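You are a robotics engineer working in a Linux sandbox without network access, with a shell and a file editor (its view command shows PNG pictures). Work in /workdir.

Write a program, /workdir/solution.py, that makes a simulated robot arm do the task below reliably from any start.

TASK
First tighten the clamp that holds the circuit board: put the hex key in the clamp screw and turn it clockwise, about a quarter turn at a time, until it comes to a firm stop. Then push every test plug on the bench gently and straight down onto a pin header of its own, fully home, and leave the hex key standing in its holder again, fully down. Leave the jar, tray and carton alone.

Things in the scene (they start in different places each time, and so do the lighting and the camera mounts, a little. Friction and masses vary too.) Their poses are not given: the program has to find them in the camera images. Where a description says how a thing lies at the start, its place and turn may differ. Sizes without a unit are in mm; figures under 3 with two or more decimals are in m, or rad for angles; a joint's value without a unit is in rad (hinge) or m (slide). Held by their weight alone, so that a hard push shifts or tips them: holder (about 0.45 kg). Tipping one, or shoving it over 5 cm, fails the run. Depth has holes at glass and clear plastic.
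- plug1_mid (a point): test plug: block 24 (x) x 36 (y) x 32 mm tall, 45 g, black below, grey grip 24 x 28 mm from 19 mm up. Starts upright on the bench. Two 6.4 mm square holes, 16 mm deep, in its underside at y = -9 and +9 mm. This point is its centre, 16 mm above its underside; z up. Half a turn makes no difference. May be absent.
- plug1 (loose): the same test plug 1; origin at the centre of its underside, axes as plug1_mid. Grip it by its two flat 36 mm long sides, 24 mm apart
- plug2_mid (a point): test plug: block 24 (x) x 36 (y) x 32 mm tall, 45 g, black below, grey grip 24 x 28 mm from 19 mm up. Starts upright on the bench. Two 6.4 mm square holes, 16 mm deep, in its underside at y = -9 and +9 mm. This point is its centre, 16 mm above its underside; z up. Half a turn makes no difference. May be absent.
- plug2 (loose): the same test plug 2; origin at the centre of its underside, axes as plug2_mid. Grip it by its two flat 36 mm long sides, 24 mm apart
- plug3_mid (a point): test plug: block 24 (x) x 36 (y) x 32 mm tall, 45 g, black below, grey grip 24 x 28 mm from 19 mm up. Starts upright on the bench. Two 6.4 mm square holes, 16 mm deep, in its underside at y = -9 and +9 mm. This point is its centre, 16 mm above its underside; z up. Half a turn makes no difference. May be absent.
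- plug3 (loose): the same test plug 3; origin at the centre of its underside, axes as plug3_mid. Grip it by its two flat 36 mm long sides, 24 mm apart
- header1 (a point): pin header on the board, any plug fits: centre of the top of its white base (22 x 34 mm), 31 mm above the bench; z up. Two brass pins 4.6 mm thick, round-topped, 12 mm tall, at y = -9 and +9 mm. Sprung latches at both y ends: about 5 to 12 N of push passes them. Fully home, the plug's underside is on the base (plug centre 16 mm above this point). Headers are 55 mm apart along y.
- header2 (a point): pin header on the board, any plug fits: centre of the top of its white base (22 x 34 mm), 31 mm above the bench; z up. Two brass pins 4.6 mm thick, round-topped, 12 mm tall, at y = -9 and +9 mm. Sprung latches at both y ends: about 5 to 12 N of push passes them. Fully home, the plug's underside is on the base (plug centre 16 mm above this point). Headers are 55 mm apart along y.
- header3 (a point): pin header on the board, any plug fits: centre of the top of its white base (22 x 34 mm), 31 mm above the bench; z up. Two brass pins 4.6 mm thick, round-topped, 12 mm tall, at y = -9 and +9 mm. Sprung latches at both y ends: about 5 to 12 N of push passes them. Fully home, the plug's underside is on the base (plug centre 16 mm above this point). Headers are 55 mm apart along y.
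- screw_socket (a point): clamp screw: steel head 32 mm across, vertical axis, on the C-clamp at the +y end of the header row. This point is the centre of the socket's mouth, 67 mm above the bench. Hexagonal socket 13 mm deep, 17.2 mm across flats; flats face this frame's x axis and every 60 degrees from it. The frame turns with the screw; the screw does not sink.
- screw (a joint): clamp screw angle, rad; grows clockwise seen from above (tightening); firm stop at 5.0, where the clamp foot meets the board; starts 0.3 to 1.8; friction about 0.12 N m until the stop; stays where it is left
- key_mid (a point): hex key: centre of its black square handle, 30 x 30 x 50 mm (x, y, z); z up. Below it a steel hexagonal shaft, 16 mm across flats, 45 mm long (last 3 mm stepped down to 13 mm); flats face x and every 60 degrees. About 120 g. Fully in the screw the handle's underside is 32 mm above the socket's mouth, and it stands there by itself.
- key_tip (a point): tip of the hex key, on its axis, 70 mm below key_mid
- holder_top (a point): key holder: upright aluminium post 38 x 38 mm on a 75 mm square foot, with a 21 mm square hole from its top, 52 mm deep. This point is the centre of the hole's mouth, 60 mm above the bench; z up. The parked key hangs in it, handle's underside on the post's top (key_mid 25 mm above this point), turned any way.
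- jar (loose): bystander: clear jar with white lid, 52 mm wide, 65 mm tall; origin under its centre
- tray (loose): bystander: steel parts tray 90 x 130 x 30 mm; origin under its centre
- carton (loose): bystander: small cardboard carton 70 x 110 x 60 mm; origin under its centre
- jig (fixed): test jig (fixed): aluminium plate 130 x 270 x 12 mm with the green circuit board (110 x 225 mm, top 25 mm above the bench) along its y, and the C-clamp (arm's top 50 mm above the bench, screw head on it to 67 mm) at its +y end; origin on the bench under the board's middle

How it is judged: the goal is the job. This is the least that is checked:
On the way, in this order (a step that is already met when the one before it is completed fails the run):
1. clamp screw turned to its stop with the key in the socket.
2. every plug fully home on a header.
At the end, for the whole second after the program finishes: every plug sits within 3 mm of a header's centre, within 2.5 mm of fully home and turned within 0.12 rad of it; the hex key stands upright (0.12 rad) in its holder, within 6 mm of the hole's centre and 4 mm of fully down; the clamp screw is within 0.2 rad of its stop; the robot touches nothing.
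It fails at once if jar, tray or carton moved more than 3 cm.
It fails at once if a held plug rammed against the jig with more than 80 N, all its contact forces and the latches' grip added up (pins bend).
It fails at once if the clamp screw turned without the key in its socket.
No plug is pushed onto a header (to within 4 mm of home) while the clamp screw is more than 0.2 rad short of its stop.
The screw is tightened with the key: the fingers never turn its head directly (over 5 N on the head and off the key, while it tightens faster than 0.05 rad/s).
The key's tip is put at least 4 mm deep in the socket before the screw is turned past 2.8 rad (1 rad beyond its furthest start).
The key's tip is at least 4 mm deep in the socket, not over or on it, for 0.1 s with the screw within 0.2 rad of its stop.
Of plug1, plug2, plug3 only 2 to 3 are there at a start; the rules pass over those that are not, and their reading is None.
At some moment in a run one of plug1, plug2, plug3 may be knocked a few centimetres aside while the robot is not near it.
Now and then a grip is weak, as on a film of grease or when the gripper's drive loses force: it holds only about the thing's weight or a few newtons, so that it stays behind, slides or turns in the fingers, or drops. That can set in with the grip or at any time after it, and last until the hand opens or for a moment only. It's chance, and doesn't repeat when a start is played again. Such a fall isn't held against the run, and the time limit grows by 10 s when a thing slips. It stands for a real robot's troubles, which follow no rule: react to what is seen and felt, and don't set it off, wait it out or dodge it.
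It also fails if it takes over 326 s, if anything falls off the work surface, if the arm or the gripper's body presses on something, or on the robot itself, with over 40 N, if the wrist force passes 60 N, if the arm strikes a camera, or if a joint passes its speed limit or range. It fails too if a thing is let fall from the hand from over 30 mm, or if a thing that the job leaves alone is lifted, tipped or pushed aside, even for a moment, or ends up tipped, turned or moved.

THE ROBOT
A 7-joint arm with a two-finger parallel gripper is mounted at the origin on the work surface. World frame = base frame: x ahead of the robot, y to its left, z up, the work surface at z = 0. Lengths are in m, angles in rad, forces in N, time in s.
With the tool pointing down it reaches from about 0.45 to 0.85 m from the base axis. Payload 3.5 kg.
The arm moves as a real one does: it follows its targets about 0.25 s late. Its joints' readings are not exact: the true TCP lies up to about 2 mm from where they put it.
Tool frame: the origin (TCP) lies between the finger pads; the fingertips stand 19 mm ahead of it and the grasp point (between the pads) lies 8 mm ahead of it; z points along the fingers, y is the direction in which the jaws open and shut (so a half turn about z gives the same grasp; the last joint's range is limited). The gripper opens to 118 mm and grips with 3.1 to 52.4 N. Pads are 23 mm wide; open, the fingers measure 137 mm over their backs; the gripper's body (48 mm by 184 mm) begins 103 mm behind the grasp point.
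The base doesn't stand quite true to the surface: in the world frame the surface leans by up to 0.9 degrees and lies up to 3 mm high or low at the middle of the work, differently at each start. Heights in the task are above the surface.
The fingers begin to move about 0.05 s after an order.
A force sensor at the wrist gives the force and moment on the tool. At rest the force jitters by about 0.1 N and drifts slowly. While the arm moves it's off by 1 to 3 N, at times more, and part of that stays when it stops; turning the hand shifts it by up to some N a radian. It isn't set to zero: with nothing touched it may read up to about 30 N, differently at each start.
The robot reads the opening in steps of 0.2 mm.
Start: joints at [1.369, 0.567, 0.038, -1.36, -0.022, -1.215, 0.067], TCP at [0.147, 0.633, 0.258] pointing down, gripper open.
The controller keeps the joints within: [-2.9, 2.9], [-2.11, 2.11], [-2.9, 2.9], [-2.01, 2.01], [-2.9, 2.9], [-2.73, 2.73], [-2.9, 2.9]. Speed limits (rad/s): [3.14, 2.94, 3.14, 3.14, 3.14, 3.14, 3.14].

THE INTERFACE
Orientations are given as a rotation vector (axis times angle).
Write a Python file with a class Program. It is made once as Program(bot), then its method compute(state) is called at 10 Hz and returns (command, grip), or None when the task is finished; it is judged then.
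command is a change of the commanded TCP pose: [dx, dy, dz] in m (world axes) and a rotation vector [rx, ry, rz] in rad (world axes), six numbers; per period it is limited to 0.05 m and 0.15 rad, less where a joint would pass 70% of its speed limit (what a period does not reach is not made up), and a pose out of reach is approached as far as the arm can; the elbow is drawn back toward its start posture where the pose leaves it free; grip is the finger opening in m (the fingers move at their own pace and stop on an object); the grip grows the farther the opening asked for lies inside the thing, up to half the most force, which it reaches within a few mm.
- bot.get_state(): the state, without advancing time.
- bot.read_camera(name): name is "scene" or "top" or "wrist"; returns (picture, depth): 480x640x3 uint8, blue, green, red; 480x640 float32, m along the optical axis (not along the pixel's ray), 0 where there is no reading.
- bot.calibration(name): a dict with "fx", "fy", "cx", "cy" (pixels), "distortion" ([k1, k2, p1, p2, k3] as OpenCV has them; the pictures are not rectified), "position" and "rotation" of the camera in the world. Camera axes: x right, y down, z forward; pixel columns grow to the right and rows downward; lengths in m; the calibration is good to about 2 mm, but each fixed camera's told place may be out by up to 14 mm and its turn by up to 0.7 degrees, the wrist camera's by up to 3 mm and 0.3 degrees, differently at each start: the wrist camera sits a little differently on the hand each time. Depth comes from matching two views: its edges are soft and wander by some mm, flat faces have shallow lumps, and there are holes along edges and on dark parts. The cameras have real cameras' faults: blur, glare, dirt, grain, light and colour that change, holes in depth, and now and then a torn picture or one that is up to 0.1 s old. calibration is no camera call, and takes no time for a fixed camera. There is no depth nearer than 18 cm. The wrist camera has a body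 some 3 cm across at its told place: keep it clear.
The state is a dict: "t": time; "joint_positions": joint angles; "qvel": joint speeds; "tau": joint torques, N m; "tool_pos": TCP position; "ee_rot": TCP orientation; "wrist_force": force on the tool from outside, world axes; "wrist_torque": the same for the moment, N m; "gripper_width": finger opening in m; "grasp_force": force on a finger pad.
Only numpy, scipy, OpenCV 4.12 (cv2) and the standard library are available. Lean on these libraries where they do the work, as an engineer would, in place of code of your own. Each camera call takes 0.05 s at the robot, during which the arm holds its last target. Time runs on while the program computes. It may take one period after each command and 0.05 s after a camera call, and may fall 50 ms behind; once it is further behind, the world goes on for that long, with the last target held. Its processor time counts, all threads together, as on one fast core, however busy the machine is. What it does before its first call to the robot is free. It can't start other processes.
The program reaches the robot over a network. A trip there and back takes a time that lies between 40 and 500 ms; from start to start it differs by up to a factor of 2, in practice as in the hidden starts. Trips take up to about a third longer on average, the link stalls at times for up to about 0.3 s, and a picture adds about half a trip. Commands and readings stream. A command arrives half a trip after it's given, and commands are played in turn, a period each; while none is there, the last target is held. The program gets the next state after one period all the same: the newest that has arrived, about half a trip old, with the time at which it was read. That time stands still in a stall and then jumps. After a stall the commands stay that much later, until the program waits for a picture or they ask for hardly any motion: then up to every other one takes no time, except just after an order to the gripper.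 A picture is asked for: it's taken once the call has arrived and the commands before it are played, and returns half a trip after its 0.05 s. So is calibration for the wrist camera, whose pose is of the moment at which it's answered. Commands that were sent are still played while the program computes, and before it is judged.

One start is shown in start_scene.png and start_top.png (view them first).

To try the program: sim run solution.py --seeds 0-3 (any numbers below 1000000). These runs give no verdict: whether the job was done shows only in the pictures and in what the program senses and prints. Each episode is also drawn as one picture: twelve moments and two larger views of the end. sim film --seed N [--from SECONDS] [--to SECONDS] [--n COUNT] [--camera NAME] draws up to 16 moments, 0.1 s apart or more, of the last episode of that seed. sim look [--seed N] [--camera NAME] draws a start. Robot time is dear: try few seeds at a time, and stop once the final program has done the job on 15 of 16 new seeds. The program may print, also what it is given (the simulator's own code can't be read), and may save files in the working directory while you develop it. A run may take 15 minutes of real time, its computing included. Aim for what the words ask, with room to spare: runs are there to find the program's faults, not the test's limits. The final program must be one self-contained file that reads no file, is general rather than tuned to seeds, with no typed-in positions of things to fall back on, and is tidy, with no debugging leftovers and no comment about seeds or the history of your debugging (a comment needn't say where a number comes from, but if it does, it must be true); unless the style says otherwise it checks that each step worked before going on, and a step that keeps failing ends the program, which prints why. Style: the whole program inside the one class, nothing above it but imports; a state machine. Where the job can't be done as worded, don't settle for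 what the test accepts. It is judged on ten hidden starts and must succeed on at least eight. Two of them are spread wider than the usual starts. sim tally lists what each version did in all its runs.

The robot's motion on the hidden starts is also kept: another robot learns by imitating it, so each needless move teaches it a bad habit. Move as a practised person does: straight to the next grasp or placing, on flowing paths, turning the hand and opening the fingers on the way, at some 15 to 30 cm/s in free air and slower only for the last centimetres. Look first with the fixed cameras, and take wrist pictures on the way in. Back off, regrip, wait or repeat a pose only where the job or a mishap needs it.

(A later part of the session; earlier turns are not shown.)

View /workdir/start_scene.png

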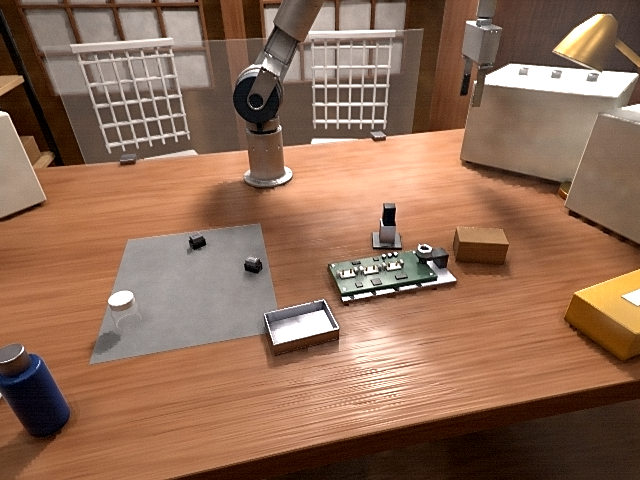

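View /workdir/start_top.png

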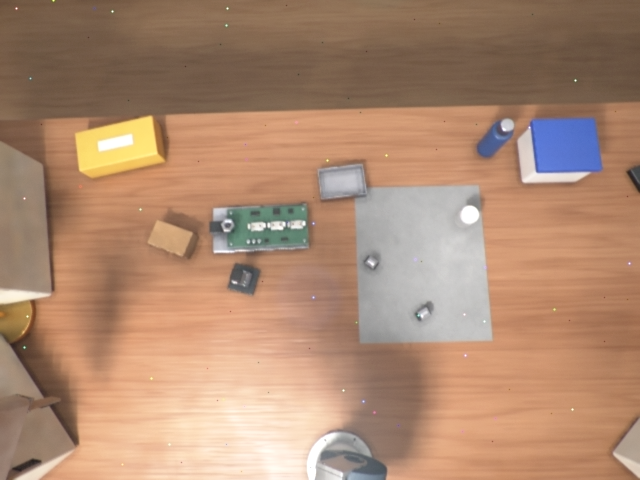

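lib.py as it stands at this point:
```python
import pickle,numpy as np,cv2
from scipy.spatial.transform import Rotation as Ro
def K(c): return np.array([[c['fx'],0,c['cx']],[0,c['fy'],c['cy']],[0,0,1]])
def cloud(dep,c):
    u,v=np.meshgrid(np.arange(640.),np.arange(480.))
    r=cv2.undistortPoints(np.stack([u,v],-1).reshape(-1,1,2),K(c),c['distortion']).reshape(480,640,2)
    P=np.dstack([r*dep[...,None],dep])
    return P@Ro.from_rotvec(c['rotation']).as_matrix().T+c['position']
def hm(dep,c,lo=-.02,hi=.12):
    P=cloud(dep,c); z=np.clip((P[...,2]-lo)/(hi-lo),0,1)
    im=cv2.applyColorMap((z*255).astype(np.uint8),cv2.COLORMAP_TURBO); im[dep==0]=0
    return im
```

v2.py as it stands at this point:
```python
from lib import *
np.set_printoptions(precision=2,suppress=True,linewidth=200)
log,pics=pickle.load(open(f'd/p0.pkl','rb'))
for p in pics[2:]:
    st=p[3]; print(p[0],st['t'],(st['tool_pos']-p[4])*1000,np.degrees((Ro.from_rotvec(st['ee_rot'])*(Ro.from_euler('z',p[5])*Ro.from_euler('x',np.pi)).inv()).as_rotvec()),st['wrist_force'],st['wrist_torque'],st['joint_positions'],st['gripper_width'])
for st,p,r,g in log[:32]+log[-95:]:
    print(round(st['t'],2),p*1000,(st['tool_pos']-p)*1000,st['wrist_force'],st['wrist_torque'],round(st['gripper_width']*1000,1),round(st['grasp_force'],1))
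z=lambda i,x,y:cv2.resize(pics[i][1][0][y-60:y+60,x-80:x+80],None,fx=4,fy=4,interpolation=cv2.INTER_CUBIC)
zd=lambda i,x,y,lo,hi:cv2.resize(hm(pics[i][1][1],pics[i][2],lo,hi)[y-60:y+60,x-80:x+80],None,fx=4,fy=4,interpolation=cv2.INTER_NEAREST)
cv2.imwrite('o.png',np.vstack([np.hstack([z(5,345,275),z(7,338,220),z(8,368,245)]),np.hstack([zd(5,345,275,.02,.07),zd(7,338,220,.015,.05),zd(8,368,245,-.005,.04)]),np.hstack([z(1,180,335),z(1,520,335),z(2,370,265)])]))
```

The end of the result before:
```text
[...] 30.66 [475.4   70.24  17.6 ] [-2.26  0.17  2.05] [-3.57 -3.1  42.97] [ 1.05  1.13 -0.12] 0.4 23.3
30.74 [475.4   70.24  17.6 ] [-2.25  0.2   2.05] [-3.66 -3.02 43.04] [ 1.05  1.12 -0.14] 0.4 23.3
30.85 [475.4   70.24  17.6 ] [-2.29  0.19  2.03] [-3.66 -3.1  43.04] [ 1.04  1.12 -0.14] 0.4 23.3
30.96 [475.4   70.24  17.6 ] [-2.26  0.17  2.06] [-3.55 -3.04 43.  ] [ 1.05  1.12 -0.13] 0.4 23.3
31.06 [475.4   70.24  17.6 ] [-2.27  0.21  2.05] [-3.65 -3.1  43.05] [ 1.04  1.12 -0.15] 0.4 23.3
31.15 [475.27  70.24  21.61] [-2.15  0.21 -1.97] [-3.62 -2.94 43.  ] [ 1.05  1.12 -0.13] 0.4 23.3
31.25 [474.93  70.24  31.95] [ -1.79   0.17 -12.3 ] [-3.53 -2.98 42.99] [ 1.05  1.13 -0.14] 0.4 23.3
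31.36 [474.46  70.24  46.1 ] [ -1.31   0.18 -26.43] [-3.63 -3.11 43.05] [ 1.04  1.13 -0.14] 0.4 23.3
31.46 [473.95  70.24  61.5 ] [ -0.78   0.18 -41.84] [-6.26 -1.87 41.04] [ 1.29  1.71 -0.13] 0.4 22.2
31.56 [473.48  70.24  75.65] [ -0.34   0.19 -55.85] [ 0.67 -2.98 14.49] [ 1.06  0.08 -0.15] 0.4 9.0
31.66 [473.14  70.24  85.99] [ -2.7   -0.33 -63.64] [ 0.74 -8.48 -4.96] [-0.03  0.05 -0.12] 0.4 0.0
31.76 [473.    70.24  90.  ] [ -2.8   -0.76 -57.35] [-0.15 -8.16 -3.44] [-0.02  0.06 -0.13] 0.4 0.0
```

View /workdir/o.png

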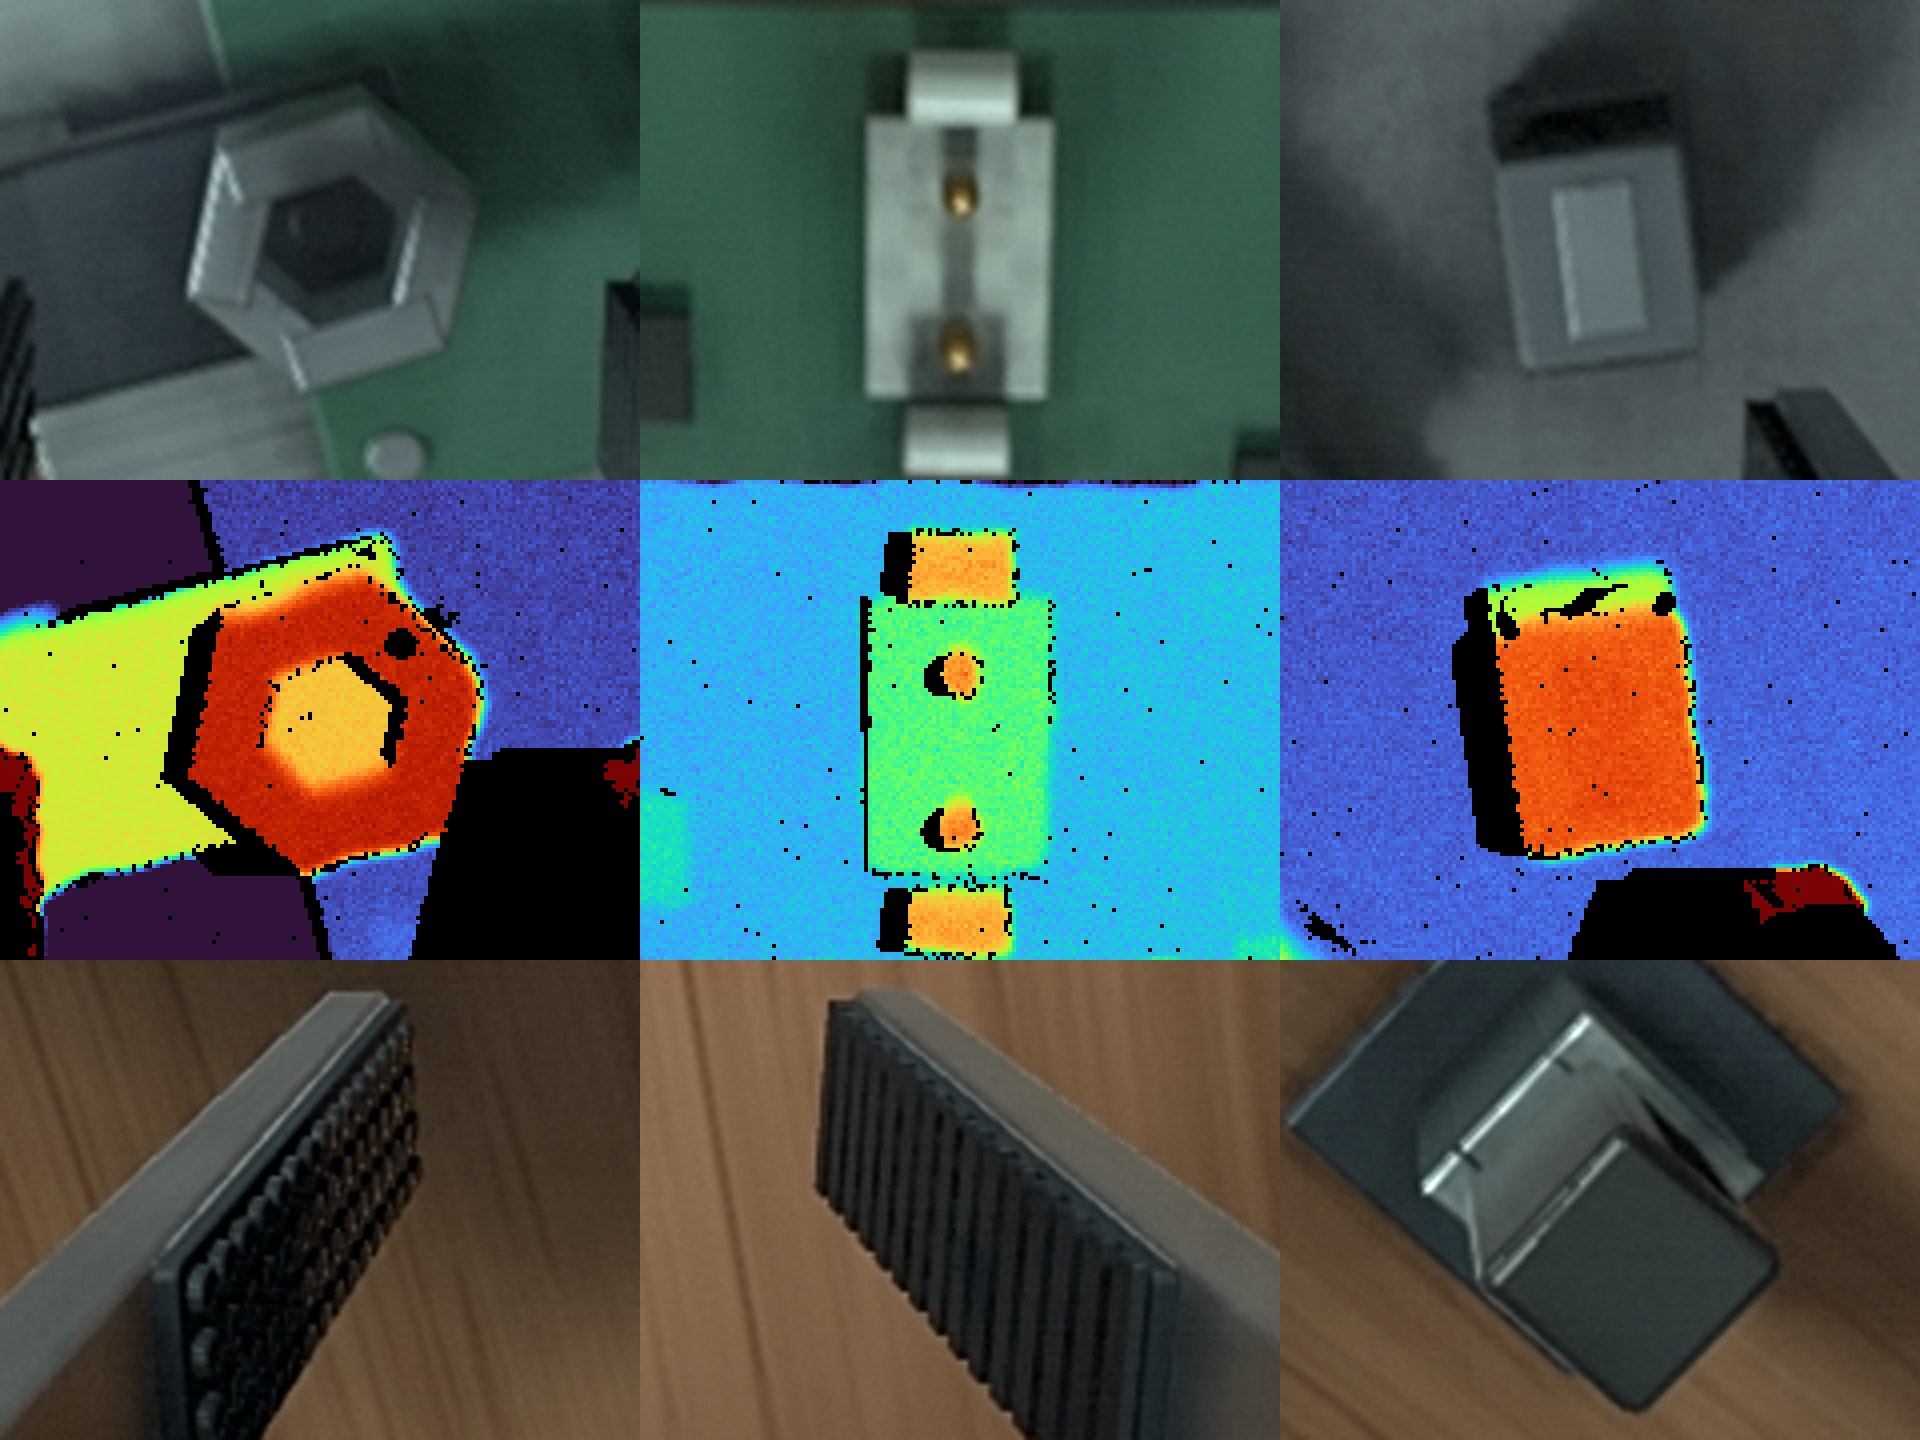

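```bash
cd /workdir; cat > v2.py <<'E'
from lib import *
np.set_printoptions(precision=2,suppress=True,linewidth=200)
log,pics=pickle.load(open(f'd/p0.pkl','rb'))
q0=log[-45][0]['joint_positions']
for st,p,r,g in log[-42:]:
    print(round(st['t'],2),st['tool_pos']*1000,(st['joint_positions']-q0)*1000,st['tau'],st['wrist_force'])
print(q0)
# kinematics
from scipy.optimize import least_squares
def fk(q,L):
    R=np.eye(3);p=np.zeros(3)
    for i,(a,s) in enumerate(zip('zyzyzyz',[1,1,1,-1,1,-1,1])):
        p=p+R@L[i];R=R@Ro.from_euler(a,s*q[i]).as_matrix()
    return p+R@L[7],R
S=[l[0] for l in log[::5]]
def mk(x):
    L=np.zeros((8,3));L[1,2],L[3,2],L[5,2],L[7,2]=x[:4];L[3,0],L[4,0],L[6,0]=x[4:7];return L
r=least_squares(lambda x:np.concatenate([fk(s['joint_positions'],mk(x))[0]-s['tool_pos'] for s in S]),[.3,.4,.4,.3,0,0,0])
print(r.x*1000,np.abs(r.fun).max()); print(fk(S[0]['joint_positions'],mk(r.x))[1].T@Ro.from_rotvec(S[0]['ee_rot']).as_matrix())
E
python3 v2.py
```

```text
27.66 [473.14  70.48  21.63] [ 0.23  1.89 -0.36 -0.03  1.89  1.75 -1.76] [  8.67 -19.59 -10.29  -1.6    1.73   1.68  -0.4 ] [-0.14 -8.08 -3.73]
27.76 [473.15  70.45  21.33] [ 0.24  2.52 -0.47 -0.05  2.5   2.37 -2.31] [  8.66 -19.61 -10.29  -1.61   1.71   1.69  -0.43] [-0.21 -7.99 -3.5 ]
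27.86 [473.15  70.46  21.03] [ 0.27  3.15 -0.57 -0.05  3.16  2.92 -2.92] [  8.67 -19.62 -10.29  -1.61   1.72   1.69  -0.41] [-0.02 -7.77 -3.45]
27.96 [473.17  70.47  20.73] [ 0.4   3.81 -0.72 -0.04  3.77  3.53 -3.45] [  8.67 -19.64 -10.3   -1.62   1.72   1.69  -0.42] [-0.03 -7.69 -3.33]
28.06 [473.16  70.47  20.43] [ 0.43  4.43 -0.8  -0.06  4.39  4.1  -4.06] [  8.67 -19.65 -10.29  -1.63   1.71   1.68  -0.42] [ 0.01 -7.72 -3.52]
28.15 [473.15  70.46  20.14] [ 0.47  5.04 -0.91 -0.05  4.94  4.59 -4.58] [  8.67 -19.66 -10.31  -1.63   1.73   1.7   -0.41] [ 0.21 -7.54 -3.41]
28.25 [473.17  70.48  19.92] [ 0.54  5.53 -1.03 -0.01  5.55  5.01 -5.14] [  8.53 -18.55 -10.11  -1.65   1.75   1.8   -0.43] [-0.08 -7.36  1.46]
28.36 [473.15  70.42  19.87] [ 0.67  5.69 -1.39 -0.03  6.18  5.17 -5.76] [  8.23 -15.51  -9.79  -1.69   1.75   2.01  -0.42] [-0.44 -6.94  5.83]
28.45 [473.18  70.43  19.84] [ 0.82  5.81 -1.64  0.04  6.72  5.26 -6.23] [  8.01 -13.6   -9.53  -1.71   1.76   2.17  -0.43] [-0.94 -6.51 10.79]
28.56 [473.14  70.46  19.8 ] [ 1.01  5.92 -1.91  0.02  7.38  5.34 -6.91] [  7.76 -11.28  -9.23  -1.73   1.77   2.4   -0.43] [-1.38 -6.15 16.09]
28.66 [473.13  70.44  19.75] [ 1.17  6.08 -2.2   0.05  7.89  5.42 -7.36] [ 7.55 -9.69 -8.99 -1.74  1.78  2.54 -0.43] [-1.78 -5.7  19.94]
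28.76 [473.16  70.45  19.76] [ 1.24  6.07 -2.33  0.07  8.19  5.49 -7.66] [ 7.49 -8.96 -8.86 -1.75  1.8   2.63 -0.44] [-2.03 -5.59 21.63]
28.86 [473.14  70.44  19.75] [ 1.3   6.11 -2.42  0.04  8.33  5.53 -7.82] [ 7.47 -8.6  -8.82 -1.75  1.8   2.67 -0.42] [-2.14 -5.56 22.52]
28.96 [473.15  70.46  19.76] [ 1.3   6.09 -2.42  0.07  8.41  5.5  -7.94] [ 7.46 -8.46 -8.79 -1.76  1.8   2.69 -0.42] [-2.13 -5.49 22.87]
29.06 [473.13  70.45  19.75] [ 1.33  6.12 -2.47  0.03  8.49  5.55 -7.96] [ 7.47 -8.4  -8.78 -1.77  1.81  2.7  -0.43] [-2.28 -5.49 22.88]
29.16 [473.15  70.46  19.76] [ 1.31  6.11 -2.45  0.08  8.5   5.5  -7.96] [ 7.45 -8.36 -8.77 -1.77  1.81  2.71 -0.42] [-2.16 -5.43 22.95]
29.26 [473.15  70.43  19.75] [ 1.3   6.14 -2.49  0.09  8.49  5.51 -7.97] [ 7.47 -8.36 -8.78 -1.76  1.81  2.71 -0.43] [-2.25 -5.57 23.03]
29.36 [473.16  70.45  19.76] [ 1.29  6.11 -2.46  0.08  8.49  5.52 -7.99] [ 7.46 -8.34 -8.78 -1.75  1.81  2.71 -0.41] [-2.21 -5.57 22.98]
29.45 [473.15  70.44  19.75] [ 1.34  6.13 -2.5   0.07  8.44  5.53 -7.96] [ 7.45 -8.35 -8.77 -1.76  1.81  2.71 -0.42] [-2.19 -5.46 23.06]
29.55 [473.17  70.45  19.76] [ 1.34  6.13 -2.49  0.1   8.47  5.53 -7.97] [ 7.46 -8.34 -8.78 -1.76  1.81  2.71 -0.43] [-2.25 -5.42 23.13]
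29.66 [473.15  70.45  19.75] [ 1.32  6.13 -2.48  0.06  8.51  5.55 -7.95] [ 7.31 -7.92 -8.76 -1.43  1.78  2.67 -0.43] [-2.15 -5.47 23.08]
29.75 [473.14  70.42  19.74] [ 1.27  6.13 -2.47  0.04  8.49  5.56 -7.95] [ 7.03 -7.11 -8.76 -0.72  1.76  2.58 -0.41] [-2.15 -5.48 23.13]
29.86 [473.16  70.46  19.75] [ 1.34  6.12 -2.47  0.07  8.48  5.56 -7.97] [ 6.64 -5.93 -8.76  0.42  1.66  2.42 -0.4 ] [-2.16 -5.43 23.16]
29.96 [473.15  70.46  19.75] [ 1.35  6.14 -2.48  0.08  8.5   5.54 -7.96] [ 6.26 -4.72 -8.73  1.59  1.57  2.23 -0.38] [-2.22 -5.45 23.07]
30.05 [473.13  70.42  19.7 ] [ 1.32  6.26 -2.51  0.13  8.46  5.46 -7.95] [ 5.9  -5.04 -8.73  2.73  1.5   2.05 -0.36] [-3.   -4.33 33.48]
30.15 [473.14  70.46  19.7 ] [ 1.36  6.25 -2.48  0.14  8.49  5.48 -7.98] [ 5.51 -3.47 -8.71  4.    1.4   1.86 -0.34] [-3.01 -4.29 33.56]
30.26 [473.13  70.44  19.7 ] [ 1.33  6.26 -2.49  0.12  8.5   5.48 -7.98] [ 5.08 -2.07 -8.69  5.4   1.31  1.65 -0.31] [-3.04 -4.35 33.43]
30.36 [473.14  70.44  19.69] [ 1.35  6.29 -2.52  0.14  8.5   5.49 -7.96] [ 4.7  -0.79 -8.67  6.69  1.22  1.46 -0.3 ] [-2.95 -4.22 33.39]
30.46 [473.12  70.42  19.7 ] [ 1.32  6.26 -2.5   0.09  8.45  5.5  -8.  ] [ 4.45 -0.15 -8.65  7.66  1.13  1.29 -0.29] [-2.98 -4.24 33.42]
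30.55 [473.16  70.44  19.65] [ 1.36  6.39 -2.52  0.22  8.47  5.47 -7.97] [ 4.37 -0.59 -8.64  8.13  1.1   1.2  -0.27] [-3.6  -3.   43.06]
30.66 [473.14  70.41  19.65] [ 1.36  6.41 -2.57  0.21  8.49  5.43 -7.98] [ 4.32 -0.39 -8.65  8.41  1.07  1.15 -0.25] [-3.57 -3.1  42.97]
30.74 [473.16  70.44  19.65] [ 1.38  6.41 -2.54  0.21  8.49  5.48 -7.97] [ 4.31 -0.32 -8.65  8.5   1.07  1.12 -0.27] [-3.66 -3.02 43.04]
30.85 [473.11  70.42  19.63] [ 1.35  6.43 -2.53  0.19  8.46  5.41 -7.98] [ 4.31 -0.3  -8.65  8.58  1.06  1.13 -0.26] [-3.66 -3.1  43.04]
30.96 [473.14  70.41  19.66] [ 1.33  6.37 -2.54  0.19  8.46  5.44 -7.98] [ 4.3  -0.26 -8.65  8.59  1.04  1.12 -0.25] [-3.55 -3.04 43.  ]
31.06 [473.13  70.45  19.65] [ 1.39  6.4  -2.54  0.2   8.53  5.43 -7.96] [ 4.29 -0.25 -8.64  8.6   1.06  1.12 -0.26] [-3.65 -3.1  43.05]
31.15 [473.12  70.45  19.64] [ 1.37  6.41 -2.51  0.2   8.46  5.41 -7.97] [ 4.3  -0.25 -8.64  8.61  1.05  1.11 -0.26] [-3.62 -2.94 43.  ]
31.25 [473.14  70.41  19.65] [ 1.32  6.39 -2.54  0.2   8.51  5.45 -7.98] [ 4.31 -0.26 -8.64  8.61  1.06  1.11 -0.26] [-3.53 -2.98 42.99]
31.36 [473.15  70.42  19.66] [ 1.37  6.38 -2.57  0.21  8.47  5.42 -7.95] [ 4.29 -0.26 -8.64  8.61  1.05  1.12 -0.25] [-3.63 -3.11 43.05]
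31.46 [473.17  70.42  19.67] [ 1.42  6.43 -2.65  0.32  8.55  5.31 -7.97] [  6.56 -11.28  -9.09   8.75   0.81   0.43  -0.16] [-6.26 -1.87 41.04]
31.56 [473.14  70.42  19.8 ] [ 2.39  6.63 -3.66  1.    8.55  4.04 -7.95] [  7.63 -49.81 -11.44   8.89  -0.19  -1.66   0.24] [ 0.67 -2.98 14.49]
31.66 [470.44  69.91  22.35] [ 5.19  2.23 -7.89  1.08  8.46 -7.99 -5.42] [ 10.82 -74.97 -11.8   15.02  -2.73  -1.96   0.43] [ 0.74 -8.48 -4.96]
31.76 [470.2   69.48  32.65] [ 10.7  -15.68 -15.99   6.08   1.41 -33.21   0.68] [ 10.39 -67.2  -11.27  14.59  -2.37  -1.9    0.43] [-0.15 -8.16 -3.44]
[ 0.34  0.68 -0.18 -2.    0.24 -0.48 -0.01]
[878.96 386.22 407.85 805.14 -28.91  19.44 -93.6 ] 0.04222140741972477
[[-1. -0.  0.]
 [ 0. -1. -0.]
 [-0. -0.  1.]]
```

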